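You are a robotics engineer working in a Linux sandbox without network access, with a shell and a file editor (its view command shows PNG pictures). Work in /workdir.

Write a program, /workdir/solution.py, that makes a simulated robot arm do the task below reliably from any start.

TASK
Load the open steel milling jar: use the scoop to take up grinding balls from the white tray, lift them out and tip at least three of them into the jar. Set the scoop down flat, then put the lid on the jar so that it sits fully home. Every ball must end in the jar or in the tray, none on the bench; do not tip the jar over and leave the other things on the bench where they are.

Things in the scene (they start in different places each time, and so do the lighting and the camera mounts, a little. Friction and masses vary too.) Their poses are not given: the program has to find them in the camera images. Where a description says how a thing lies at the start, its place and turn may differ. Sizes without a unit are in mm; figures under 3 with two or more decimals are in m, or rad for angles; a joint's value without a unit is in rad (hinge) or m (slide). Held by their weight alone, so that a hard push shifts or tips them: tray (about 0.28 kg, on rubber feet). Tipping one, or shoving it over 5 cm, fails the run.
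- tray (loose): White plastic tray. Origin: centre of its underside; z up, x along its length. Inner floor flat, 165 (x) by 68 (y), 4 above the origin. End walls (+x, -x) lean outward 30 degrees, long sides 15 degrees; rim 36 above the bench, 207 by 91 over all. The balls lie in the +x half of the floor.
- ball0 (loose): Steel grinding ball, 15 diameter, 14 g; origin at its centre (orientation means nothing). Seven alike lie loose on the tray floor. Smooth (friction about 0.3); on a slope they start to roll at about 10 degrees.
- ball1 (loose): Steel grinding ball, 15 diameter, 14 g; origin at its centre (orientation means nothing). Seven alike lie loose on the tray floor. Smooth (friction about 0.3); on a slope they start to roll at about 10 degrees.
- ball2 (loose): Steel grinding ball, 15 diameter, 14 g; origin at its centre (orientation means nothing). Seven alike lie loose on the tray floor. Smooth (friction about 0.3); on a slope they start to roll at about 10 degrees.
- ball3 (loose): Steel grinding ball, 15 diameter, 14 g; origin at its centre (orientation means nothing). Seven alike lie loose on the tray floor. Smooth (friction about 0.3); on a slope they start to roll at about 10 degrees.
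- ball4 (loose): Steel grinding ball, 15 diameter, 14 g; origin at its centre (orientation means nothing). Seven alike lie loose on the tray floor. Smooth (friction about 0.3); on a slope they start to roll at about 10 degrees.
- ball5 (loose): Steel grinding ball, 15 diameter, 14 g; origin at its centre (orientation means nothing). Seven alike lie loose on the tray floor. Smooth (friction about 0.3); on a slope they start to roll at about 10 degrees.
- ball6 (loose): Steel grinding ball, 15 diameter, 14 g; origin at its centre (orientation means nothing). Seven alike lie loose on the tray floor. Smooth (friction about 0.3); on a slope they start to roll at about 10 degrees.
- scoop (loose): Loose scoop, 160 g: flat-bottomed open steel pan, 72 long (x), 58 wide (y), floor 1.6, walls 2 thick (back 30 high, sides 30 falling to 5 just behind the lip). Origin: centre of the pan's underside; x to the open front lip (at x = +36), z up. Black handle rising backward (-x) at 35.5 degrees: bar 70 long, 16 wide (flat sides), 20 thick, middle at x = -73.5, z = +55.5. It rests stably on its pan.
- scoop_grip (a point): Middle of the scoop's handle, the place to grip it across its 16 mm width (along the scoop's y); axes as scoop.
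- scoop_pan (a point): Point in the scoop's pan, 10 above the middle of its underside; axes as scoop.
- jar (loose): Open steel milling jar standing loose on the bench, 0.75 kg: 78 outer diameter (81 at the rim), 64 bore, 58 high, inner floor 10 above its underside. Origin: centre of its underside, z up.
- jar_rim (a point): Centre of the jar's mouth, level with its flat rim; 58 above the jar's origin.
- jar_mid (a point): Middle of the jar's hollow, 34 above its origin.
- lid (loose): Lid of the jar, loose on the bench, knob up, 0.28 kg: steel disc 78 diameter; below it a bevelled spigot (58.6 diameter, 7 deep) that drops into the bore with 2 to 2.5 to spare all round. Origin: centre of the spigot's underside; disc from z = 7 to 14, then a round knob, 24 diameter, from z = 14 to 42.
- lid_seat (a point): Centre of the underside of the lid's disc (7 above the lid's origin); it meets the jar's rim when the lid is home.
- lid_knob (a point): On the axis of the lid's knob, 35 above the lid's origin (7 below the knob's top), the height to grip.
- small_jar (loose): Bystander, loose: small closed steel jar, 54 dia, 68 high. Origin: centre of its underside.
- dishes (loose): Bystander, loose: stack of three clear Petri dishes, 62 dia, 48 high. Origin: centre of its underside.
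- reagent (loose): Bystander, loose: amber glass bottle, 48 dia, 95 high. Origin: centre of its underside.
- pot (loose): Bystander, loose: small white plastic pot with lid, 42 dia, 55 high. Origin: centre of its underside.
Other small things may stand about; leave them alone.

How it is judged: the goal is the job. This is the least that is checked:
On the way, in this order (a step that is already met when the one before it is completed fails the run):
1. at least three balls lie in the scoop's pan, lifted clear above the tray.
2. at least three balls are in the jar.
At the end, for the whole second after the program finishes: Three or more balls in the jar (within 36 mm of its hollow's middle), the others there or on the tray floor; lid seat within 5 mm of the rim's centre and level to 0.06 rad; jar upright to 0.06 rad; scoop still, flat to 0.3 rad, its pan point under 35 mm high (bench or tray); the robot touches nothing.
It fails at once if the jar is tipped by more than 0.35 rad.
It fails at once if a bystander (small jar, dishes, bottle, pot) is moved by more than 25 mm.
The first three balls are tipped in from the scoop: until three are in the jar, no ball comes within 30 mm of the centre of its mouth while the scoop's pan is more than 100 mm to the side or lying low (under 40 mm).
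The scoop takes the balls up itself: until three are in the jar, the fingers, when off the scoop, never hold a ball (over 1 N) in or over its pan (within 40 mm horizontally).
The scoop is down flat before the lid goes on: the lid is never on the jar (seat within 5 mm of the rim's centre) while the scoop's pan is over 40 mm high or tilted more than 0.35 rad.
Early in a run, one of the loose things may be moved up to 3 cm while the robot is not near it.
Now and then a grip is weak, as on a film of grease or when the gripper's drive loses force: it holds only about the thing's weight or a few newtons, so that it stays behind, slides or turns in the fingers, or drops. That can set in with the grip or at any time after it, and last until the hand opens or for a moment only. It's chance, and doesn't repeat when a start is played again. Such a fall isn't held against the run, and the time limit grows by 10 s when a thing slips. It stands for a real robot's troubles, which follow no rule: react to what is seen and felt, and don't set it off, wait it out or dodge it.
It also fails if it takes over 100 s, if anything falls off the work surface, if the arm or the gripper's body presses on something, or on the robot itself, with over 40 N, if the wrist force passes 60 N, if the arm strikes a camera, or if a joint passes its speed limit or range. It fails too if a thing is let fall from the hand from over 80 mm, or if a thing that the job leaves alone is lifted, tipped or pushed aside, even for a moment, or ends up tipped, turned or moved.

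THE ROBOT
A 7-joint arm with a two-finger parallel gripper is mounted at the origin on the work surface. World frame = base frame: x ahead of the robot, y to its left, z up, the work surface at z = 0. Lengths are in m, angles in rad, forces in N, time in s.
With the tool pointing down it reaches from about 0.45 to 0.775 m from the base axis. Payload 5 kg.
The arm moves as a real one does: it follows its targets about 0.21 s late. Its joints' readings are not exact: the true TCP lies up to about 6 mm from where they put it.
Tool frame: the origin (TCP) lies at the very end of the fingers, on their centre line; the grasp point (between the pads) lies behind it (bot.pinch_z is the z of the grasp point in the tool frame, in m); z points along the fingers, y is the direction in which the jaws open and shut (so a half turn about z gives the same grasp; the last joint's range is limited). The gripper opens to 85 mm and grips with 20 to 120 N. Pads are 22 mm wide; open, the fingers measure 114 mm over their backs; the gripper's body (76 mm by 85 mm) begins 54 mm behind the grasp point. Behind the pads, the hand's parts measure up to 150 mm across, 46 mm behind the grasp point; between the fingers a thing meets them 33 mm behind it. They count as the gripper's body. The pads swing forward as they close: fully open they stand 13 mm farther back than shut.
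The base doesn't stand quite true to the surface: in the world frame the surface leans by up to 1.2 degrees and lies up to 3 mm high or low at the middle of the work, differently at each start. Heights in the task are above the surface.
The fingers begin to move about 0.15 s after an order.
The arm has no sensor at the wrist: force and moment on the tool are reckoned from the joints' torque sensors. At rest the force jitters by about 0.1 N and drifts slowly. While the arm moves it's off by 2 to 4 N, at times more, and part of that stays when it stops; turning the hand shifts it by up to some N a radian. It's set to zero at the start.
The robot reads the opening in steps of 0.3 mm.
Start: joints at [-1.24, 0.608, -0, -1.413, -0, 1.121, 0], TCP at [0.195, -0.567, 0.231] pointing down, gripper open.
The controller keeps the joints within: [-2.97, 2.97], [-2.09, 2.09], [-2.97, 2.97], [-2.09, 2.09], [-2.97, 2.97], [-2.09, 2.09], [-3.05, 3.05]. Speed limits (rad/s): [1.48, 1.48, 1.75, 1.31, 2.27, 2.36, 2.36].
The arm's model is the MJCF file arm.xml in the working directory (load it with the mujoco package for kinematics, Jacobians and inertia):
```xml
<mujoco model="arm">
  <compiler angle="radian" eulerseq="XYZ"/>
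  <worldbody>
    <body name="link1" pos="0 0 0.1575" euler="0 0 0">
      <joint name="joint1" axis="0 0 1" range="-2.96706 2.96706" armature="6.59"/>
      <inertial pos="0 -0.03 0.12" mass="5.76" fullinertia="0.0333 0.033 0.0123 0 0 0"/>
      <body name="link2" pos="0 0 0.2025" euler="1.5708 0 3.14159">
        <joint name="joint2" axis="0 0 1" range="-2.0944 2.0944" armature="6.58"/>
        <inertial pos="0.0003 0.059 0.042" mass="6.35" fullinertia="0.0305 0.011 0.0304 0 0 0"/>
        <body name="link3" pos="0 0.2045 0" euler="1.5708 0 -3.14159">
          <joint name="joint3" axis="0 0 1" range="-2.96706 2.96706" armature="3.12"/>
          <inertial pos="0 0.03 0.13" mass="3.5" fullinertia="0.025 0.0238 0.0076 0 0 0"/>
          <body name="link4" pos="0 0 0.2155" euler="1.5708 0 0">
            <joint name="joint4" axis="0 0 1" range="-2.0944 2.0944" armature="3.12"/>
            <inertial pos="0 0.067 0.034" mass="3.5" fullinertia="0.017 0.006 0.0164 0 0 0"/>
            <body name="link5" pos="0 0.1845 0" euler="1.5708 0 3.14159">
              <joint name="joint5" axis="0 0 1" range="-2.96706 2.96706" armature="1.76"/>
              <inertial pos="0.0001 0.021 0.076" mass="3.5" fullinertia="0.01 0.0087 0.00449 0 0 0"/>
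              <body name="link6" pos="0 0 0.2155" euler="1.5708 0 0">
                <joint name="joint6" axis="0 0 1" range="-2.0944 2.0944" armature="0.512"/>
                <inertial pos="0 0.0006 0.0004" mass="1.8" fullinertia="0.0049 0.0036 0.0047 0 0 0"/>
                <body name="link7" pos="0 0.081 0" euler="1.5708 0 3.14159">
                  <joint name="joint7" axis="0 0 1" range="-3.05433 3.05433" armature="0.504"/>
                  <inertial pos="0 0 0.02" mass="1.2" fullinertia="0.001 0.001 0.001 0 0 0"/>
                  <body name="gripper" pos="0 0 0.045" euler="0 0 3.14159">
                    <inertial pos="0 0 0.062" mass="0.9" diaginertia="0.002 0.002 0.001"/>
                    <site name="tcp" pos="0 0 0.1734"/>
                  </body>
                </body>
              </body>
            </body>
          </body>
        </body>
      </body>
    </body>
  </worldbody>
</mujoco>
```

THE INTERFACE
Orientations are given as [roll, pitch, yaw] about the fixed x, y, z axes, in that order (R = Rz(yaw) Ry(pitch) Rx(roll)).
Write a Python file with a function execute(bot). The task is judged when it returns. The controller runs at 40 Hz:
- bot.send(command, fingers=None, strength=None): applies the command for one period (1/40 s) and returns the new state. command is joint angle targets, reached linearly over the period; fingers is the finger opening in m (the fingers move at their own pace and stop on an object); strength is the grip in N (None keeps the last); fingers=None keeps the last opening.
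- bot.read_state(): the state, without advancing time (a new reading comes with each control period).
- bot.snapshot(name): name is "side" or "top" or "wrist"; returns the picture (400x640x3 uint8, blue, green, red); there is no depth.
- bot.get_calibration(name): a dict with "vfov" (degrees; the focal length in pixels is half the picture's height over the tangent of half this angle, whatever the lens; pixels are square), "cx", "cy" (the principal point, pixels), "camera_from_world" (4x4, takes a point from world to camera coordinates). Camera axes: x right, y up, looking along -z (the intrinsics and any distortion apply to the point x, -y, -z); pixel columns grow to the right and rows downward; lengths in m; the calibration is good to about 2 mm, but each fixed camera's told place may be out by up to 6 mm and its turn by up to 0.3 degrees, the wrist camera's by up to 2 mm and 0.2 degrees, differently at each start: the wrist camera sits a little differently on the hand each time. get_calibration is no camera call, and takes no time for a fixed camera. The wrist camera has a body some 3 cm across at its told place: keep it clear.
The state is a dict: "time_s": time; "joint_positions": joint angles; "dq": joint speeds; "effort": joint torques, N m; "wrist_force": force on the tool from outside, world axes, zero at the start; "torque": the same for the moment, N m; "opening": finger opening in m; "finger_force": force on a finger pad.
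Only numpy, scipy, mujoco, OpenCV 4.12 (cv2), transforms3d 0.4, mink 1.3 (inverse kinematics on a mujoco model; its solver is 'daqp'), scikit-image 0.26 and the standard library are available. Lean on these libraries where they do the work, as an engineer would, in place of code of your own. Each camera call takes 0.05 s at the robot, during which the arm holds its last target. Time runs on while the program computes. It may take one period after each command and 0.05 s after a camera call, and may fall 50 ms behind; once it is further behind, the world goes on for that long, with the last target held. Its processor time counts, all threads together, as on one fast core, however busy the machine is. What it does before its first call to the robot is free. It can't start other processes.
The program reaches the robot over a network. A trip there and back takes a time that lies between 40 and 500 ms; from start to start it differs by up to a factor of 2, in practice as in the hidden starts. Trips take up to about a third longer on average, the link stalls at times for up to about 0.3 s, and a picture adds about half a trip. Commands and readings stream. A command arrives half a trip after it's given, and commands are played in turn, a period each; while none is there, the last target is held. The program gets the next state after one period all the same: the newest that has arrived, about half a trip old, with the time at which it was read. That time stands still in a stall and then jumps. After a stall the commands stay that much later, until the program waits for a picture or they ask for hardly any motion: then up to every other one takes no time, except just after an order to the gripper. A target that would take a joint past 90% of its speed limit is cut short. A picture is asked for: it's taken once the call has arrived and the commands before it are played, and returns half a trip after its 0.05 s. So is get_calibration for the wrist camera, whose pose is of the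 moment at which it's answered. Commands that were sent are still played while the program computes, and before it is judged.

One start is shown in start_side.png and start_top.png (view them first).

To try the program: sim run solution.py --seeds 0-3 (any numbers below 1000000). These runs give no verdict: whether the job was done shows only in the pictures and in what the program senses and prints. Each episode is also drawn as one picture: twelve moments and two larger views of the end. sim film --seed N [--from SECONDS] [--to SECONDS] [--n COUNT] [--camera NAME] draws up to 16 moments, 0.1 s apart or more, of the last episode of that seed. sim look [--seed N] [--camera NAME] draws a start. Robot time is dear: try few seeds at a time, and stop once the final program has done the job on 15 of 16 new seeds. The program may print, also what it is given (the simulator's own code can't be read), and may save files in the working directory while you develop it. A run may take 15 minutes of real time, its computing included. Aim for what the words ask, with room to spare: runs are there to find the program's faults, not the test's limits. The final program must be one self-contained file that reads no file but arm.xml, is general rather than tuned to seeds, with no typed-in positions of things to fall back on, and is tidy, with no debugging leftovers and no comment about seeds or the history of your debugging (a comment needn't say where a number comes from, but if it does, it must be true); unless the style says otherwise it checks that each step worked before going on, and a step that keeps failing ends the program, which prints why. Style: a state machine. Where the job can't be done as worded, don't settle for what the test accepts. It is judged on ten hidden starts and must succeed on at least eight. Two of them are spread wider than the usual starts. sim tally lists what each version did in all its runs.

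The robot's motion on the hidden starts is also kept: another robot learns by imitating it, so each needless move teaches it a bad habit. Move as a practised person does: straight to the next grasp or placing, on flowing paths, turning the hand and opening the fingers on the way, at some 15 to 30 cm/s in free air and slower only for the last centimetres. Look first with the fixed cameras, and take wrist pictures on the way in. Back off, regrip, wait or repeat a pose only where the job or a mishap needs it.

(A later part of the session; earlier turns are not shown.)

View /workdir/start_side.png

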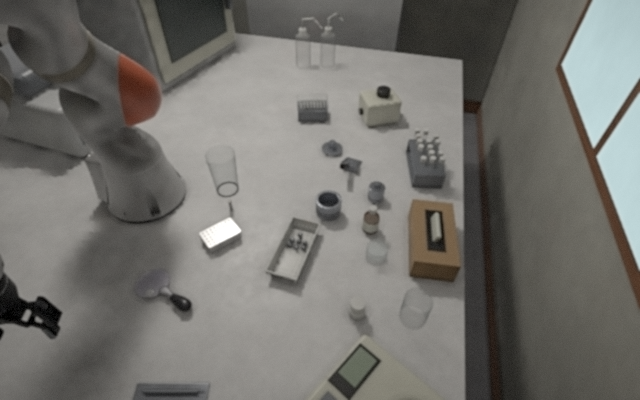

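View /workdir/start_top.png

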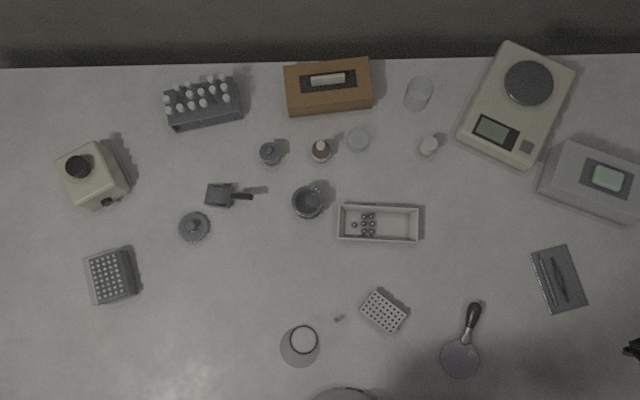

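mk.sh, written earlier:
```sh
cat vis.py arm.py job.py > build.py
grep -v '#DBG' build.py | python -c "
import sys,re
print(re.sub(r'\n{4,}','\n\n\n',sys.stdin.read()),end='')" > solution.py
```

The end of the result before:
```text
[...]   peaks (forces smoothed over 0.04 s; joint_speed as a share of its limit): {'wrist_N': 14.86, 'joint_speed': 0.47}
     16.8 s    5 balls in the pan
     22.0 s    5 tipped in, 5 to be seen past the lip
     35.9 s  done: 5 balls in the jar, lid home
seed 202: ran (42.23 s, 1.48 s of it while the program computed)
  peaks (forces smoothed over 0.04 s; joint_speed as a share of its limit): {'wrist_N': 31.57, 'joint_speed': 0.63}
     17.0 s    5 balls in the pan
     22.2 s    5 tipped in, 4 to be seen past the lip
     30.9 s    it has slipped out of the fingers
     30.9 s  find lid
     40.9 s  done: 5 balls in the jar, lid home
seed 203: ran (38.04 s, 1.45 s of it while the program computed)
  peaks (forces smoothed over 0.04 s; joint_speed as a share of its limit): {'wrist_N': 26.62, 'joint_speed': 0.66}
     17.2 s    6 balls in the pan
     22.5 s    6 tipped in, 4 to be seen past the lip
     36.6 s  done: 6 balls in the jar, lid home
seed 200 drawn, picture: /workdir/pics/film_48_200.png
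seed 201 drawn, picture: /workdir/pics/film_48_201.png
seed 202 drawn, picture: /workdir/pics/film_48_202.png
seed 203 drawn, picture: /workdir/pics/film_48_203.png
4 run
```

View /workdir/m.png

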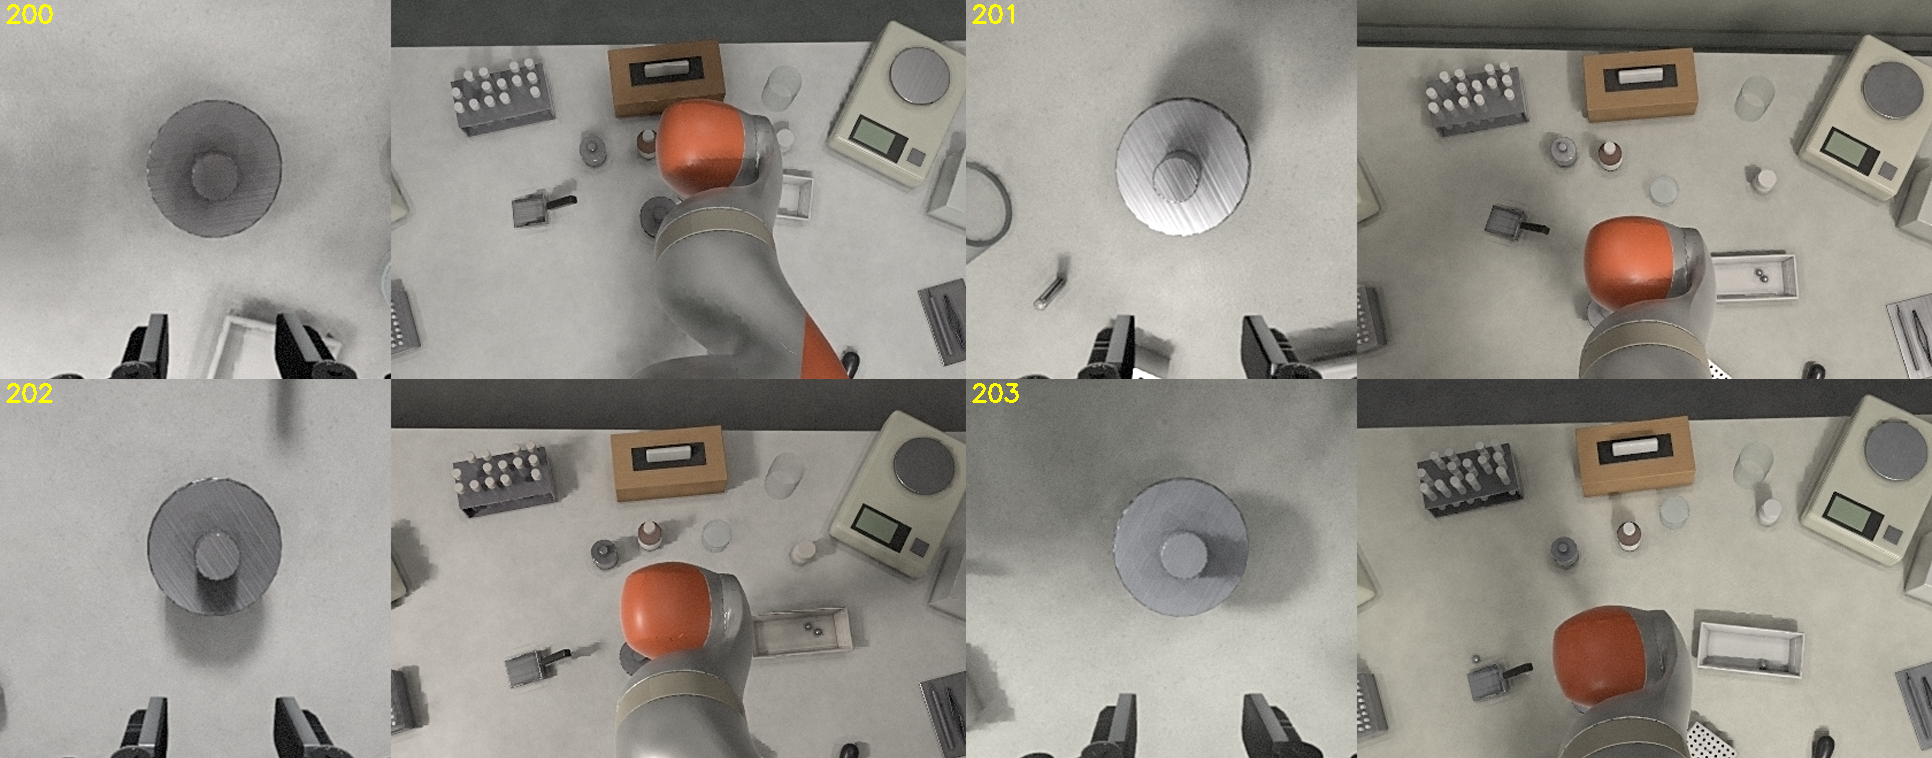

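```bash
cd /workdir && sim film --seed 203 --from 20.7 --to 22.6 --n 16 --camera wrist; python -c "
import cv2
m=cv2.imread('pics/film_48_203.png')[675:,600:];cv2.imwrite('m.png',cv2.resize(m[190:340,120:500],None,fx=4,fy=4,interpolation=2))"; ls -t pics | head -2
```

View /workdir/m.png

```text
picture: /workdir/pics/part_8_203.png
part_8_203.png
film_48_203.png
```

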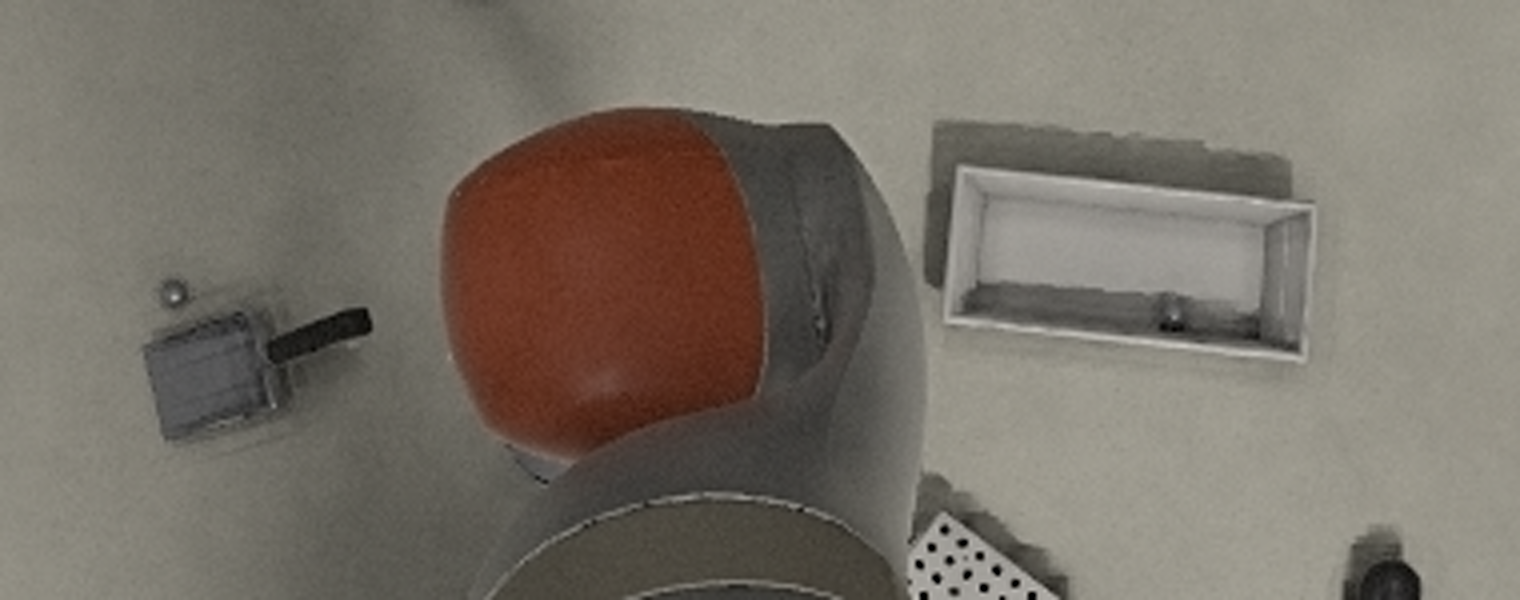

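View /workdir/pics/part_8_203.png

```bash
cd /workdir && cat local.py | head -80
```

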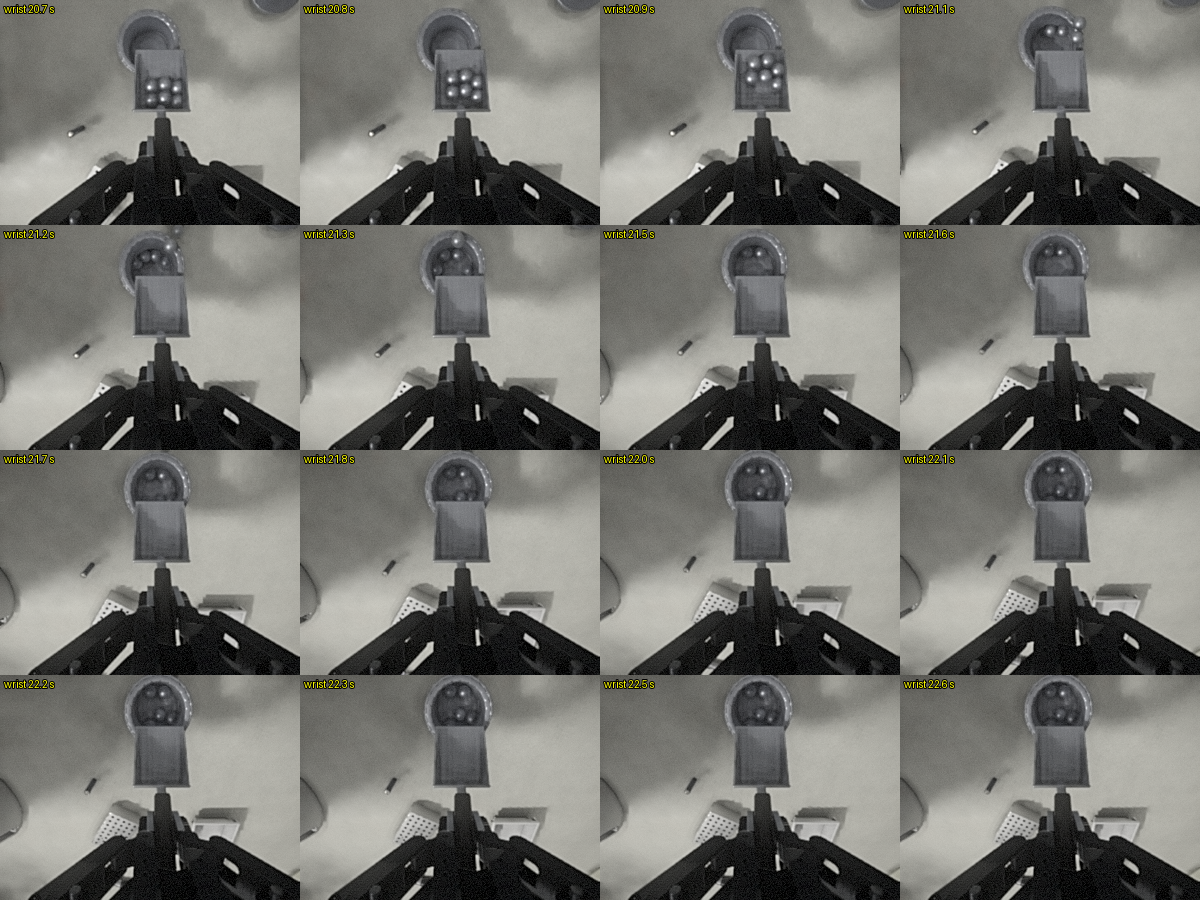

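```text
import mujoco,numpy as np,sys
from scipy import ndimage,signal
from multiprocessing import Pool
D=np.pi/180
def xml(mu,balls):
    def box(p,s,e=(0,0,0)): return f'<geom type="box" pos="{p[0]/1e3} {p[1]/1e3} {p[2]/1e3}" size="{s[0]/1e3} {s[1]/1e3} {s[2]/1e3}" euler="{e[0]} {e[1]} {e[2]}"/>'
    t=box((0,0,2),(86,37,2))
    for s in(1,-1):
        t+=box((s*(82.5+16*np.tan(30*D)+1.25*np.cos(30*D)),0,20-1.25*np.sin(30*D)),(1.25,45,18.5),(0,s*30,0))
        t+=box((0,s*(34+16*np.tan(15*D)+1.25*np.cos(15*D)),20-.3),(103,1.25,16.6),(-s*15,0,0))
    sc=box((-36,0,.8),(36,29,.8))+box((-71,0,15),(1,29,15))
    ms=''
    for s in(1,-1):
        v=' '.join(f'{x/1e3} {s*y/1e3} {z/1e3}' for y in(27,29) for x,z in((-72,0),(-72,30),(-5,5),(-5,0)));ms+=f'<mesh name="w{s}" vertex="{v}"/>';sc+=f'<geom type="mesh" mesh="w{s}"/>'
    b=''.join(f'<body pos="{x/1e3} {y/1e3} .0116"><freejoint/><geom size=".0075" mass=".014" condim="6" priority="1" friction="{mu} .0005 .0013"/></body>' for x,y in balls)
    return f'''<mujoco><option timestep=".001" cone="elliptic" impratio="5" integrator="implicitfast"/><default><geom solref=".004 1" solimp=".95 .99 .0005"/></default><asset>{ms}</asset><worldbody><geom type="plane" size="1 1 1" contype="2" conaffinity="0"/>
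<body>{t.replace('<geom','<geom contype="2" conaffinity="0"')}</body>
<body name="s"><joint type="slide" axis="1 0 0" armature="5"/><joint type="slide" axis="0 1 0" armature="5"/><joint type="slide" axis="0 0 1" armature="5"/><joint axis="0 1 0" armature="5"/>{sc.replace('<geom','<geom contype="2" conaffinity="0"')}</body>{b.replace('<geom','<geom contype="1" conaffinity="3"')}</worldbody></mujoco>'''
def run(a):
    legs,seed=a;r=np.random.default_rng(seed)
    balls=[(x+r.uniform(-2,2),y+r.uniform(-2,2)) for x,y in[(21,-20),(21,0),(21,20),(41,-20),(41,0),(41,20),(61,0)]]
    m=mujoco.MjModel.from_xml_string(xml(r.uniform(.22,.4),balls));d=mujoco.MjData(m)
    ex,ey,ez=min(r.normal(0,1.2),.3),r.normal(0,1),abs(r.normal(0,.5))
    K=np.array([(-6,4,legs[0][2])]+[l[:3] for l in legs],float);T=np.r_[0,np.cumsum([max(np.linalg.norm(k[:2])/l[3],abs(k[2])*D/min(1.2,.012*l[3])) for k,l in zip(np.diff(K,axis=0),legs)])]
    c=np.arange(-.3,T[-1]+.7,.001);w=signal.windows.hann(451)
    P=ndimage.convolve1d(np.array([np.interp(c,T,k) for k in K.T]).T,w/w.sum(),axis=0,mode='nearest')
    Q=np.c_[(P[:,0]+ex)/1e3,P[:,0]*0+ey/1e3,(P[:,1]+ez)/1e3,P[:,2]*D];V=np.gradient(Q,.001,axis=0);Z=[];rel=[]
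    for q,v in zip(Q,V):
        d.qpos[:4]=q;d.qvel[:4]=v;mujoco.mj_step(m,d);Z.append(d.qpos[4:].reshape(7,7)[:,2].copy())
    B=d.qpos[4:].reshape(7,7)[:,:3];pan=B[:,2]>.06;out=(B[:,2]<.009)
    return pan.sum(),out.sum(),np.array(Z)[:,~pan].max()*1e3 if (~pan).any() else 0,T[-1]
t=np.tan(30*D)
def S(x=82.5,h=7,p1=-3,back=15,p0=5,v0=80,v1=35,v2=40,z2=31): return [(55,4,p0+1,v0),(x,4,p0,v1),(x+h*t,4+h,p1,v2),(x+h*t-back,z2,-17,v2),(x+h*t-back,60,-17,80),(x+h*t-back,100,-17,150)]
C={'wall':S(h=27,p1=-17,back=5,z2=40),'h7 b15':S(),'h7 b5':S(back=5),'h7 b0':S(back=0),'h12 b10':S(h=12,p1=-7,back=10),'h16 b10':S(h=16,p1=-11,back=10),'h12 b10 p2':S(h=12,p1=-7,back=10,p0=2),'h12 b10 p2 fast':S(h=12,p1=-7,back=10,p0=2,v0=120,v1=70),'h12 short':S(x=80,h=12,p1=-7,back=10,p0=2)}
if __name__=='__main__':
    if len(sys.argv)>1: C=eval(sys.argv[1])
    with Pool(4) as p:
        for k,l in C.items():
            R=np.array(p.map(run,[(l,s) for s in range(60)]));print(f'{k:18s}','pan',np.bincount(R[:,0].astype(int),minlength=8),'spilled runs',(R[:,1]>0).sum(),'left-ball peak z',np.percentile(R[:,2],[50,90,100]).round(),'T %.1f'%R[0,3],flush=True)
```

```bash
cd /workdir && cat job.py
```

```bash
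cd /workdir && cat arm.py; cat mk.sh
```

```bash
cd /workdir && cat vis.py
```

```text


# ---------------------------------------------------------------- the job

LIP = pose((36 * MM, 0, 0))                                # in the scoop's frame
PAN_HULL = np.array([(x, y, z) for y in (-29, 29) for x, z in ((36, 0), (36, 5), (-37, 31), (-37, 0))]) * MM
HANDLE_HULL = np.array([on_handle(a, y, b) for a in (-40, 35) for y in (-8, 8) for b in (-10, 10)]) * MM
TRAY_HULL = np.vstack([rectangle(207, 91, 36), rectangle(170, 72, 0)])[:, :3]
JAR_HULL = np.vstack([ring(41, 0), ring(41, 58)])[:, :3]
DISC_HULL = np.vstack([ring(39, 7), ring(39, 14)])[:, :3]
BALL_HULL = np.vstack([ring(7.5, z, n=6) for z in (-5, 5)])[:, :3]
FINGERTIPS = np.array([(-11, 0, -18.7), (11, 0, -18.7)]) * MM    # in the hand's frame, when shut
PAN_LOAD = rectangle(56, 42, 9)[:, :3]                     # where the centres of balls lie in the pan
JAR_LOAD = ring(26, 17.5)[:, :3]
LID_GRIP = pose((0, 0, 41 * MM))                           # keeps the fingertips off the disc
TRAY_FLOOR, TRAY_END, JAR_RIM, LID_HOME = 4, 82.5, 58, 51  # mm
CLEAR = 0.125                                              # height at which a carried thing clears everything
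HAND_CLEAR = 0.135                                         # the same for the empty hand
CARRY_PITCH = -17                                          # degrees: keeps the balls at the back of the pan
OPEN, PINCH = 44 * MM, 28 * MM                             # openings for the scoop or lid, and for a ball
SCOOP_STRENGTH, LIGHT_STRENGTH = 50, 20                    # N
BALLS, NEEDED = 7, 3
GOOD_FIT = 0.5
REACH = 0.34, 0.84                                         # distances from the base at which to look for things


class Failed(Exception):
    """The job cannot go on."""


class Dropped(Exception):
    """The fingers have closed on nothing."""


class Stirred(Exception):
    """The force on the pads has changed: the carried thing may have moved in the fingers."""


class Slipping(Exception):
    """The scoop has turned or slid too far in the fingers, or they have lost their force on it."""


def scoop_grip(lean, along=0, above=5):
    """The hand's pose in the scoop's frame, high enough that the handle's end stays off the palm."""
    return at(pose(on_handle(along, 0, 0) * MM, pitch=-lean), 0, above)


def jaws(opening):
    """Points that fill the fingers, their links and the room between them, in the hand's frame."""
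    layers = ((11, 8, -18.7), (11, 12, 0), (15, 20, 18), (19.5, 32, 40))
    return np.array([(x * half_width, y * (opening / MM / 2 + back), z) for half_width, back, z in layers
                     for x in (-1, 0, 1) for y in np.linspace(-1, 1, 7)]) * MM


def resting(T, pitch):
    """The scoop pitched about its lip or heel, with that edge at the height of T."""
    pitched = pose(pitch=pitch)
    return upright(T) @ raised(pitched, -apply(pitched, PAN_HULL)[:, 2].min())


class Job:
    """A state machine: each state is a method that does one step, checks it and returns the next state."""

    def __init__(self, bot):
        self.arm = Arm(bot)
        self.tray = self.jar = self.scoop = self.lid = None    # poses in the world
        self.scoop_rest = None      # where the scoop lay at first: a free place to put it back
        self.scoop_down = True      # it lies flat, out of the way
        self.grip = None            # the hand's pose on the scoop, as it was gripped
        self.held = None            # the carried thing's pose in the hand
        self.doubt = 0.0            # how far that may be out, once the thing has slipped
        self.pad_force = None       # as it was when the carried thing was lifted or last seen
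        self.grip_height = 0.0
        self.last_felt = None       # where the carried thing was when the pads last pressed on it
        self.if_dropped = self.if_stirred = None               # states that see to the carried thing
        self.bench_points = {}      # points of the bench under things seen close up or touched
        self.clutter = None         # points covered by the things to leave alone
        self.overviews = []         # top pictures from before any ball was moved
        self.load = self.in_jar = self.strokes = 0
        self.may_have_spilt = False
        self.strays = []            # places where balls seem to lie on the bench
        self.lid_touched = False    # the lid met something on its way into the jar, or fell there
        self.stranded = 0           # balls on the bench that the fingers cannot get at

    def run(self):
        visits = Counter()
        state = self.survey
        while state:
            visits[state] += 1
            if visits[state] > (14 if state == self.return_ball else 5):
                raise Failed(f"{state.__name__} keeps failing")
            self.say(state.__name__.replace("_", " "))
            try:
                state = state()
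            except Stirred:
                self.say("  something moved in the fingers")
                state = self.if_stirred
            except Slipping:
                self.say("  the scoop is slipping")
                self.may_have_spilt |= self.load > 0
                state = self.lay_scoop_down
            except Dropped:
                self.say("  it has slipped out of the fingers")
                self.may_have_spilt |= self.load > 0
                state = self.if_dropped
        if self.stranded:
            raise Failed(f"the lid is on, but {self.stranded} spilt balls lie where the fingers cannot get at them")
        self.say(f"done: {self.in_jar} balls in the jar, lid home")

    def next_step(self):
        """What to do next, with the hand empty."""
        if self.may_have_spilt:
            return self.take_stock
        if self.strays:
            return self.return_ball
        if self.in_jar < NEEDED or self.load or not self.scoop_down:
            return self.pick_scoop
        return self.pick_lid

    def say(self, text):
        print(f"{self.arm.state['time_s']:5.1f} s  {text}")

    # ------------------------------------------------------------ knowing the scene

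    def bench_height(self, place):
        """Height of the bench, from a nearly level plane through the points known so far."""
        def terms(p):
            return np.array([4 * MM, (p[0] - 0.55) * 0.7 * DEG, p[1] * 0.7 * DEG])

        points = np.reshape(list(self.bench_points.values()), (-1, 3))
        rows = np.reshape([terms(p) for p in points], (-1, 3)) / (1.5 * MM)
        return terms(place) @ np.linalg.solve(rows.T @ rows + np.eye(3), rows.T @ points[:, 2] / (1.5 * MM))

    def on_bench(self, T):
        return pose((*T[:2, 3], self.bench_height(T[:3, 3])), heading(T))

    def detect(self, view, shape, yaws, taken):
        """The best match for a thing anywhere in reach, away from the places already taken."""
        places, scores, turns = view.search(shape, np.array([0.54, 0, 0]), (0.29, 0.57), yaws, 3 * MM)
        radii = np.hypot(places[..., 0], places[..., 1])
        scores[(radii < REACH[0]) | (radii > REACH[1])] = -1
        for T in taken:
            scores[np.linalg.norm(places - T[:3, 3], axis=2) < 60 * MM] = -1
        matches = []
        for _ in range(3):
            best = np.unravel_index(scores.argmax(), scores.shape)
            T, quality = view.fit(shape, pose(places[best], turns[best]), spread(4 * MM, 0, 0, 3 * DEG), (2, 1.5))
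            merit = scores[best] + 0.5 * quality + (abs(self.ball_end(view, T)) if shape is TRAY else 0)
            matches.append((merit, T, quality))
            scores[np.linalg.norm(places - places[best], axis=2) < 25 * MM] = -1
        print([round(float(m[0]), 2) for m in matches])  #DBG
        return max(matches, key=lambda match: match[0])[1:]

    @staticmethod
    def ball_end(view, tray):
        """How much more speckled the +x half of the tray's floor is than the other."""
        half = np.mgrid[10:70:2, -24:25:2, 10:11].transpose(1, 2, 3, 0)[:, :, 0] * MM
        ahead, behind = (np.diff(view.sample(view.tone, view.project(apply(tray, half * (side, 1, 1)))), axis=0).std()
                         for side in (1, -1))
        return np.clip(3 * (ahead - behind), -0.3, 0.3)

    def hulls(self, with_scoop=True):
        hulls = [apply(self.tray, TRAY_HULL), apply(self.jar, JAR_HULL), apply(self.lid, DISC_HULL)]
        return hulls + [apply(self.scoop, hull) for hull in (PAN_HULL, HANDLE_HULL) if with_scoop]

    def hide_things(self, view, margin):
        for hull in self.hulls():
            view.hide(hull, margin)
        return view

    def jar_is_open(self, view):
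        """The open jar is as wide as the lid, but darker inside its rim."""
        jar, _ = view.locate(JAR, self.jar, 15 * MM, height=MM)
        rim, bore = (view.sample(view.tone, view.project(apply(jar, ring(r, JAR_RIM)[:, :3]))) for r in (35.5, 29))
        return np.median(rim - bore) > 0.18

    def find_clutter(self, view):
        tint, black = view.contrast
        detail = cv2.blur(np.abs(view.tone - cv2.medianBlur(view.tone, 5)), (5, 5))
        occupied = ndimage.binary_opening((tint > 0.9) | (black > 0.7) | (detail > 0.04), np.ones((3, 3)))
        for spot in self.strays:
            view.hide(spot[None], 6)
        occupied &= self.hide_things(view, 5).clear > 0
        self.clutter = view.on_plane(np.argwhere(occupied[::2, ::2])[:, ::-1] * 2, 0.05)[:, :2]

    def find_strays(self, view):
        """Note the balls on the bench. The things are found afresh in this picture, to mask them closely."""
        for shape, T, hulls in ((TRAY, self.tray, [TRAY_HULL]), (JAR, self.jar, [JAR_HULL]),
                                (LID, self.lid, [DISC_HULL]), (SCOOP, self.scoop, [PAN_HULL, HANDLE_HULL])):
            reach = (40 if shape is LID else 15) * MM
            seen, quality = view.locate(shape, T, reach, height=MM)
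            # Only after a spill is it worth going to look at what may be a thing's shadow.
            margin = 2 if self.may_have_spilt else 7
            if quality < GOOD_FIT:
                seen, margin = T, margin + round(reach * view.focal / view.eye[2])
            for hull in hulls:
                view.hide(apply(seen, hull), margin)
        spots = view.new_balls(self.overviews, 0.28, 0.92)
        self.strays = list(spots[self.may_have_spilt | (cKDTree(self.clutter).query(spots[:, :2])[0] > 20 * MM)])
        print("    strays", np.round(self.strays, 3).tolist())  #DBG

    def hindrance(self, hands, body, hulls):
        """For each pose of the hand: how short of room its body's points are, and whether it is out of reach."""
        points = np.array([apply(hand, body) for hand in hands])
        gaps = [cKDTree(self.clutter).query(points[..., :2], distance_upper_bound=0.1)[0] - 12 * MM]
        for hull in hulls:
            if np.linalg.norm(hull - hands[0][:3, 3], axis=1).min() < 0.12:
                planes = ConvexHull(hull).equations
                gaps.append((points @ planes[:, :3].T + planes[:, 3]).max(axis=2))
        awkward = [not self.arm.in_reach(hand) or abs(wrap(heading(hand) - bearing(hand))) > 2.7 for hand in hands]
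        return np.maximum(0, 1 - np.min(gaps, axis=2) / (4 * MM)).sum(axis=0) + 10 * np.array(awkward)

    def freest_turn(self, T, hand_in_place, body, hulls):
        """Turn a pose about its own z, as little as may be from the hand's heading, to give the hand room."""
        turns = np.arange(-90, 91, 10) * DEG
        options = [T @ pose(yaw=heading(self.arm.target) - heading(T) + turn) for turn in turns]
        return options[np.argmin(np.abs(turns) + self.hindrance([T @ hand_in_place for T in options], body, hulls))]

    def aimed(self, T, frame, point, row):
        """Shift a frame's pose along its heading until the wrist camera has a point in a given row."""
        eye = T @ inv(frame) @ inv(self.arm.camera_from_hand)
        ray = eye[:3, :3] @ (0, (self.arm.lens["cy"] - row) / focal_length(self.arm.lens), -1)
        miss = point - eye[:3, 3] - ray * (point[2] - eye[2, 3]) / ray[2]
        ahead = upright(T)[:3, 0]
        return pose(ahead * (ahead @ miss)) @ T

    # ------------------------------------------------------------ moving and holding

    def reach_to(self, hand):
        """Take the empty hand to a pose above the things, first drawing it out from among them."""
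        start = self.arm.target
        climb = HAND_CLEAR - start[2, 3]
        legs = [(start @ pose(climb * UP), CARRY)] if climb > 15 * MM else []
        self.arm.set_fingers(OPEN)
        self.arm.move(legs + [(hand, FAST)], blend=0.6)

    def look_down_on(self, place, height):
        """A wrist picture from above a place, with the hand leaning if it is very near or far."""
        hand = self.aimed(pose((*place[:2], height), heading(self.arm.target)), np.eye(4), place, 130)
        pivot = pose(place, bearing(hand))
        leaning = (at(pivot, 0, 0, lean) @ inv(pivot) @ hand for lean in (0, 8, -8, 16, -16, 25, -25))
        self.reach_to(next(filter(self.arm.in_reach, leaning), hand))
        return self.arm.look()

    def close_on(self, held, strength, if_dropped, if_stirred=None):
        self.held, self.doubt, self.if_dropped, self.if_stirred = held, 0.0, if_dropped, if_stirred
        self.pad_force, self.grip_height, self.last_felt = None, self.arm.target[2, 3], self.arm.target @ held
        self.arm.set_fingers(0, strength)
        self.arm.hold()

    def release(self, opening=OPEN):
        self.held = None
        self.arm.set_fingers(opening)
        self.arm.wait_for_fingers()

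    def check_present(self, leg=None):
        if self.arm.state["opening"] < 8 * MM:
            raise Dropped
        if self.arm.state["finger_force"] > 0.3:
            self.last_felt = self.arm.hand @ self.held

    def check_hold(self, leg=None):
        self.check_present()
        if self.arm.strength == SCOOP_STRENGTH and self.arm.state["finger_force"] < 0.4 * SCOOP_STRENGTH:
            raise Slipping

    def check_steady(self, leg=None):
        """In free air the force on the pads stays as it is, unless the thing moves between them."""
        self.check_hold()
        force = self.arm.state["finger_force"]
        if self.pad_force is None:
            if self.arm.hand[2, 3] > self.grip_height + 8 * MM:
                self.pad_force = force
        elif abs(force - self.pad_force) > 0.25:
            raise Stirred

    def look_at_held(self):
        view = self.arm.look()
        self.check_present()
        self.pad_force = self.arm.state["finger_force"]
        return view

    def carry(self, legs, frame=np.eye(4), blend=BLEND):
        self.arm.move(legs, self.held @ frame, self.check_hold, blend)

    @staticmethod
    def climb(start, end):
        """Legs that lift a thing from among its neighbours and bend toward the end, up to carrying height."""
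        offset = (end - start)[:3, 3] * (1, 1, 0)
        ahead = pose(offset * min(0.5, 0.02 / np.linalg.norm(offset)))
        steps = ((0.07, start), (CLEAR, ahead @ start))
        return [(raised(T, z - start[2, 3]), CARRY) for z, T in steps if z > start[2, 3] + 15 * MM]
< truncated lines 293-503 >
..., JAR_LOAD), 0.55))
        self.say(f"  {poured - self.load} tipped in, {seen} to be seen past the lip")
        self.may_have_spilt = spilt_before or seen == 0
        return self.park_scoop

    def park_scoop(self):
        rest, start = self.scoop_rest, self.arm.target @ self.held
        carried = resting(rest, CARRY_PITCH * DEG if self.load else 0)
        midway_pitch = (pitch_of(start) + pitch_of(carried)) / 2
        away = pose((*(start + 0.1 * (rest - start))[:2, 3], CLEAR), heading(start), midway_pitch)
        touched = self.arm.lower([(away, CARRY), (raised(carried, 0.1), FAST), (raised(carried, 0.035), CARRY),
                                  (raised(rest, 4.5 * MM + self.doubt), 0.06),
                                  (raised(rest, -2 * MM - self.doubt), FEEL)], self.held, self.check_steady)
        self.scoop = self.arm.target @ self.held
        print("    touch", touched, *fmt(inv(self.scoop_rest) @ self.scoop))  #DBG
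        self.arm.set_fingers(OPEN)
        self.arm.hold()
        self.find_strays(self.arm.overview())
        self.release()
        if not touched or abs(self.scoop[2, 3] - rest[2, 3]) > 3 * MM:
            return self.check_scoop_down
        self.scoop_down, self.load = True, 0    # it met the bench just where a flat scoop should
        return self.next_step()

    def check_scoop_down(self):
        view = self.arm.look()
        scoop, quality = view.locate(SCOOP, self.scoop_rest, 20 * MM, 6 * DEG, height=MM)
        print(f"    down q={quality:.2f}", *fmt(inv(self.scoop_rest) @ scoop), self.strays)  #DBG
        if quality < 0.6:
            return self.find_scoop
        self.scoop, self.scoop_down = scoop, True
        return self.after_seeing_scoop(view)

    def after_seeing_scoop(self, view):
        """The next step. If that is to take the scoop and the hand is over it, no second look is needed."""
        self.load = len(view.balls(apply(self.scoop, PAN_LOAD))) if self.strokes else 0
        step = self.next_step()
        near = apart(self.arm.target, self.scoop_grasp(self.scoop)) < 45 * MM and self.arm.target[2, 3] < 0.16
        return self.grip_scoop if step == self.pick_scoop and near else step

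    def lid_grasp(self, lid):
        """The hand's pose on the knob, turned so that the fingers keep clear of the lid's neighbours."""
        return self.freest_turn(lid, LID_GRIP, jaws(OPEN + 10 * MM), self.hulls()) @ LID_GRIP

    def pick_lid(self):
        """Go to the lid and see it from nearly straight above, where its height hardly matters to its place."""
        on_bench = self.lid[2, 3] < self.bench_height(self.lid[:3, 3]) + 10 * MM
        expected = self.on_bench(self.lid) if on_bench else self.lid
        over = raised(upright(self.lid_grasp(expected)), 0.095)
        self.reach_to(self.aimed(over, np.eye(4), at(expected, 0, 14)[:3, 3], 145))
        height, tilt = (2 * MM, 0.3 * DEG) if on_bench else (3 * MM, 4 * DEG)
        lid, quality = self.arm.look().locate(LID, expected, 45 * MM, 0, height, tilt)
        print(f"    lid q={quality:.2f}", *fmt(lid), *fmt(expected))  #DBG
        if quality < 0.45:
            return self.find_lid
        self.lid = lid
        return self.grip_lid

    def grip_lid(self):
        grasp = self.lid_grasp(self.lid)
        self.arm.move([(grasp @ pose(62 * MM * UP), CARRY), (grasp @ pose(20 * MM * UP), 0.15), (grasp, 0.06)])
        self.close_on(inv(LID_GRIP), LIGHT_STRENGTH, self.find_lid, self.seat_lid)
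        if not 18 * MM < self.arm.wait_for_fingers() < 27 * MM:
            self.say("  the fingers are not on the knob")
            self.release()
            return self.find_lid
        return self.seat_lid

    def seat_lid(self):
        """Carry the lid to where the camera sees the jar's mouth past it, measure both in one picture,
        and lower the spigot into the bore."""
        start = self.arm.target @ self.held
        jar = upright(self.on_bench(self.jar), heading(start))
        lift = [(raised(upright(start), 0.105 - start[2, 3]), CARRY)] if start[2, 3] < 0.1 else []
        self.carry(lift + [(at(jar, -48, CLEAR / MM), FAST)], blend=0.6)
        view = self.look_at_held()
        hand = self.arm.hand
        slides = np.outer(np.r_[0:-19:-1, 1:8] * MM, UP)
        lid = view.best_of(LID, hand @ shifted_poses(self.held, slides), np.minimum(0.05, 10 * np.abs(slides[:, 2])))
        lid, _ = view.fit(LID, lid, spread(0.5 * MM, 3 * MM, 0.3 * DEG, 0) * (1, 3, 1, 1, 1, 1), (4, 3, 2))
        self.held = pose((inv(hand) @ lid)[:3, 3])
        print(f"    lid held q={_:.2f}", *fmt(inv(hand) @ lid))  #DBG
        view.hide(apply(lid, DISC_HULL), 2)
        seen, quality = view.locate(JAR, jar, 25 * MM, height=3 * MM)
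        print(f"    jar q={quality:.2f}", *fmt(seen), *fmt(jar))  #DBG
        if quality < (0.4 if apart(seen, jar) < 8 * MM else 0.6):
            self.say("  cannot make out the jar")
            self.jar = view.locate(JAR, jar, 60 * MM, height=MM)[0]
            return self.seat_lid
        self.jar = jar = upright(seen, heading(jar))

        # The descent ends with the spigot well inside the bore and the disc just short of the rim.
        self.lid_touched = self.arm.lower([(at(jar, 0, LID_HOME + 32), 0.15), (at(jar, 0, LID_HOME + 11), FINE),
                                           (at(jar, 0, LID_HOME + 2.5), FEEL)], self.held, self.check_steady)
        print("    touch", self.lid_touched, *fmt(inv(jar) @ self.arm.target @ self.held))  #DBG
        self.release()
        return self.check_lid

    def check_lid(self):
        """A lid whose spigot has caught on the rim lies off centre, and the rim shows beside it."""
        home = at(self.jar, 0, LID_HOME)
        view = self.look_down_on(at(home, 0, 14)[:3, 3], home[2, 3] + 0.115)
        self.lid, quality = view.locate(LID, home, 35 * MM, height=3 * MM, tilt=2 * DEG)
        print(f"    lid q={quality:.2f}", *fmt(inv(self.jar) @ self.lid), view.out_of_round(self.lid))  #DBG
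        if quality < 0.45 or self.jar_is_open(view):
            return self.find_lid
        view.hide(apply(self.tray, TRAY_HULL))
        rim_shows = self.lid_touched and view.out_of_round(self.lid) > 3.6 * MM
        if apart(self.lid, home) < 4.5 * MM and not rim_shows:
            return None
        self.say("  the lid is not home")
        self.lid = raised(self.lid, 4 * MM)
        return self.pick_lid

    # ------------------------------------------------------------ putting mishaps right

    def lay_scoop_down(self):
        """Put a scoop that hangs askew back in its place, lip first, to grip it afresh."""
        self.measure_scoop(self.look_at_held())
        scoop = self.arm.hand @ self.held
        if abs(pitch_of(scoop)) < 20 * DEG and scoop[2, 3] < self.bench_height(scoop[:3, 3]) + 25 * MM:
            self.scoop = upright(scoop)    # it is as good as down already
            self.release()
            return self.check_scoop_down if apart(scoop, self.scoop_rest) < 15 * MM else self.find_scoop

        rest = self.scoop_rest @ LIP
        hand_pitch = np.clip(-pitch_of(self.held), -30 * DEG, 30 * DEG)

        def hand_at(droop, height, tip=0.0):
            heel = max(0, -73 * MM * np.sin(droop + tip))
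            place = raised(rest, height + heel) @ pose(pitch=droop + tip) @ inv(self.held @ LIP)
            return pose(place[:3, 3], heading(rest), hand_pitch + tip)

        droop = pitch_of(self.held) + hand_pitch
        tip = CARRY_PITCH * DEG if self.load else 0.0
        start, over = self.arm.target, hand_at(droop, 0.025, tip)
        legs = [(over, CARRY)]
        if apart(start, over) > 0.12:
            high = hand_at(droop, 0.105, tip)
            legs = [(raised(start, max(0.001, high[2, 3] - start[2, 3])), CARRY), (high, CARRY)] + legs
        self.arm.move(legs, until=self.check_present)
        self.measure_scoop(self.look_at_held())
        droop = pitch_of(self.held) + hand_pitch
        arc = [(hand_at(share * droop, 8 * MM), FINE if share == 1 else NEAR) for share in np.linspace(1, 0, 6)]
        self.arm.lower(arc + [(hand_at(0, -6 * MM), FEEL)], np.eye(4))
        self.release()
        self.scoop = self.scoop_rest
        return self.check_scoop_down

    def recover(self, shape, last_seen, guesses, turn):
        """Look for a thing that has left the hand: from above where it was lost, else over the whole bench.

        guesses(place) lists ways it may lie, the likeliest first, each with how far its height and tilt may be out."""
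        lost = last_seen
        if self.held is not None:    # it flies on a little after leaving the fingers
            lost = pose(0.3 * (self.arm.hand @ self.held - self.last_felt)[:3, 3]) @ self.last_felt
        lost = self.on_bench(lost)
        height, reach = (HAND_CLEAR, 0.06) if apart(lost, last_seen) < 30 * MM else (0.19, 0.12)
        self.held = None
        for attempt in range(2):
            if attempt:
                yaws = np.arange(0, 2 * turn + 1e-6, 5 * DEG)
                lost = self.on_bench(self.detect(self.overview_unhindered(), shape, yaws, [self.jar])[0])
            view = self.look_down_on(lost[:3, 3], height)
            if self.jar_is_open(view):
                view.hide(apply(self.jar, JAR_HULL))
            matches = [view.locate(shape, guess, reach, turn, *leeway) for guess, *leeway in guesses(lost)]
            for m in matches: print(f"    match q={m[1]:.2f}", *fmt(m[0]))  #DBG
            found, quality = matches[np.argmax([match[1] - 0.1 * (i > 0) for i, match in enumerate(matches)])]
            if quality > 0.58:
                return found, view
        return None, view

    def find_scoop(self):
        def guesses(place):
            return [(resting(place, pitch * DEG), 6 * MM, (4 if pitch else 1) * DEG) for pitch in (0, -43, -15, 15)]

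        scoop, view = self.recover(SCOOP, self.scoop, guesses, np.pi)
        if scoop is None:
            raise Failed("the scoop is lost, or lies so that its handle cannot be gripped")
        self.scoop = scoop
        self.scoop_down = tilt_of(scoop) < 6 * DEG and abs(scoop[2, 3] - self.bench_height(scoop[:3, 3])) < 9 * MM
        return self.after_seeing_scoop(view)

    def find_lid(self):
        def guesses(place):
            on_jar = [(at(self.jar, 0, LID_HOME + 4), 3 * MM, 5 * DEG)] if apart(place, self.jar) < 0.12 else []
            return [(place, 2 * MM, 0.3 * DEG), (raised(place, 15 * MM), 8 * MM, 8 * DEG)] + on_jar

        self.lid, _ = self.recover(LID, self.lid, guesses, 0)
        if self.lid is None:
            raise Failed("the lid is lost, or lies so that its knob cannot be gripped")
        if apart(self.lid, self.jar) < 45 * MM:
            self.lid_touched = True
            return self.check_lid
        near = apart(self.arm.target, self.lid) < 0.09 and self.arm.target[2, 3] < 0.16
        return self.grip_lid if near else self.pick_lid

    def overview_unhindered(self):
        """Swing the arm out of the top camera's way and take a picture."""
        hand = self.arm.target
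        self.reach_to(pose((0.27, np.copysign(0.48, hand[1, 3]), 0.24), heading(hand)))
        self.arm.hold(0.1)
        return self.arm.overview()

    def take_stock(self):
        """After a spill: count the balls in the jar and find those on the bench."""
        view = self.look_down_on(at(self.jar, 0, JAR_RIM)[:3, 3], 0.15)
        jar, quality = view.locate(JAR, self.on_bench(self.jar), 45 * MM)
        if quality > GOOD_FIT:
            self.jar = jar
        seen = len(view.balls(apply(self.jar, JAR_LOAD), 0.6))
        self.in_jar = max(seen, self.in_jar) if seen else 0
        view = self.overview_unhindered()
        self.find_strays(view)
        self.find_clutter(view)
        self.may_have_spilt, self.stranded = False, 0
        self.say(f"  {self.in_jar} balls in the jar, {len(self.strays)} places to clear on the bench")
        return self.next_step()

    def ball_grasp(self, ball, others):
        """The best pose of the hand on a ball, and its cost. Leaning the hand, and taking the ball
        near the edge of the pads, serves for balls that lie against something or very near or far."""
        hands, costs = [], []
        for turn in np.arange(-90, 91, 15) * DEG:
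            for lean, aside in ((0, 0), (0, 6), (0, -6), (12, 5), (-12, -5), (22, -5), (-22, 5)):
                hand = at(at(pose(ball, heading(self.arm.target) + turn), 0, 0, lean), aside, 14)
                hands.append(raised(hand, ball[2] - BALL_RADIUS + 1.5 * MM - apply(hand, FINGERTIPS)[:, 2].min()))
                costs.append(0.3 * abs(turn) + abs(lean) / 30 + abs(aside) / 15)
        costs = costs + self.hindrance(hands, jaws(PINCH), self.hulls() + [BALL_HULL + other for other in others])
        return hands[costs.argmin()], costs.min()

    def return_ball(self):
        """Pick one ball off the bench and put it back in the tray."""
        spot = min(self.strays, key=lambda place: np.linalg.norm(place - self.arm.target[:3, 3]))
        spot = np.r_[spot[:2], self.bench_height(spot) + BALL_RADIUS]
        view = self.hide_things(self.look_down_on(spot, HAND_CLEAR), 1)
        balls = list(view.on_plane(view.balls(ring(40, 0)[:, :3] + spot, 0.33, on_light=True), spot[2]))
        self.strays = [place for place in self.strays if np.linalg.norm((place - spot)[:2]) > 25 * MM
                       and all(np.linalg.norm((place - ball)[:2]) > 12 * MM for ball in balls)]
        print("    balls", np.round(balls, 3).tolist())  #DBG
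        if not balls:
            return self.next_step()
        grasps = [self.ball_grasp(ball, [other for other in balls if other is not ball]) for ball in balls]
        easiest = np.argmin([cost for _, cost in grasps])
        grasp, cost = grasps[easiest]
        print("    grasp", cost, *fmt(grasp))  #DBG
        if cost > 4:
            self.stranded += len(balls)
            return self.next_step()

        self.arm.set_fingers(PINCH)
        self.arm.lower([(raised(grasp, 0.07), FAST), (raised(grasp, 0.022), 0.15), (raised(grasp, 3 * MM), FINE),
                        (grasp, FEEL)], np.eye(4))
        self.close_on(np.eye(4), LIGHT_STRENGTH, self.take_stock)
        self.strays += balls
        if not 8 * MM < self.arm.wait_for_fingers() < 18 * MM:
            self.release(PINCH)
            return self.return_ball
        del self.strays[easiest - len(balls)]
        drop = at(upright(self.tray), 20 + 15 * (len(self.strays) % 3), TRAY_FLOOR + 33)
        self.carry([(raised(grasp, 0.105), FAST), (raised(drop, 0.085), FAST), (raised(drop, 0.03), FAST),
                    (drop, 0.15)])
        self.release(24 * MM)
        return self.next_step()


def fmt(T): return np.round(T[:3,3]*1e3,1).tolist(),np.round(Rotation.from_matrix(T[:3,:3]).as_euler('xyz')/DEG,1).tolist()  #DBG


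def execute(bot):
    try:
        Job(bot).run()
    except Failed as reason:
        print(f"Stopped: {reason}.")
```

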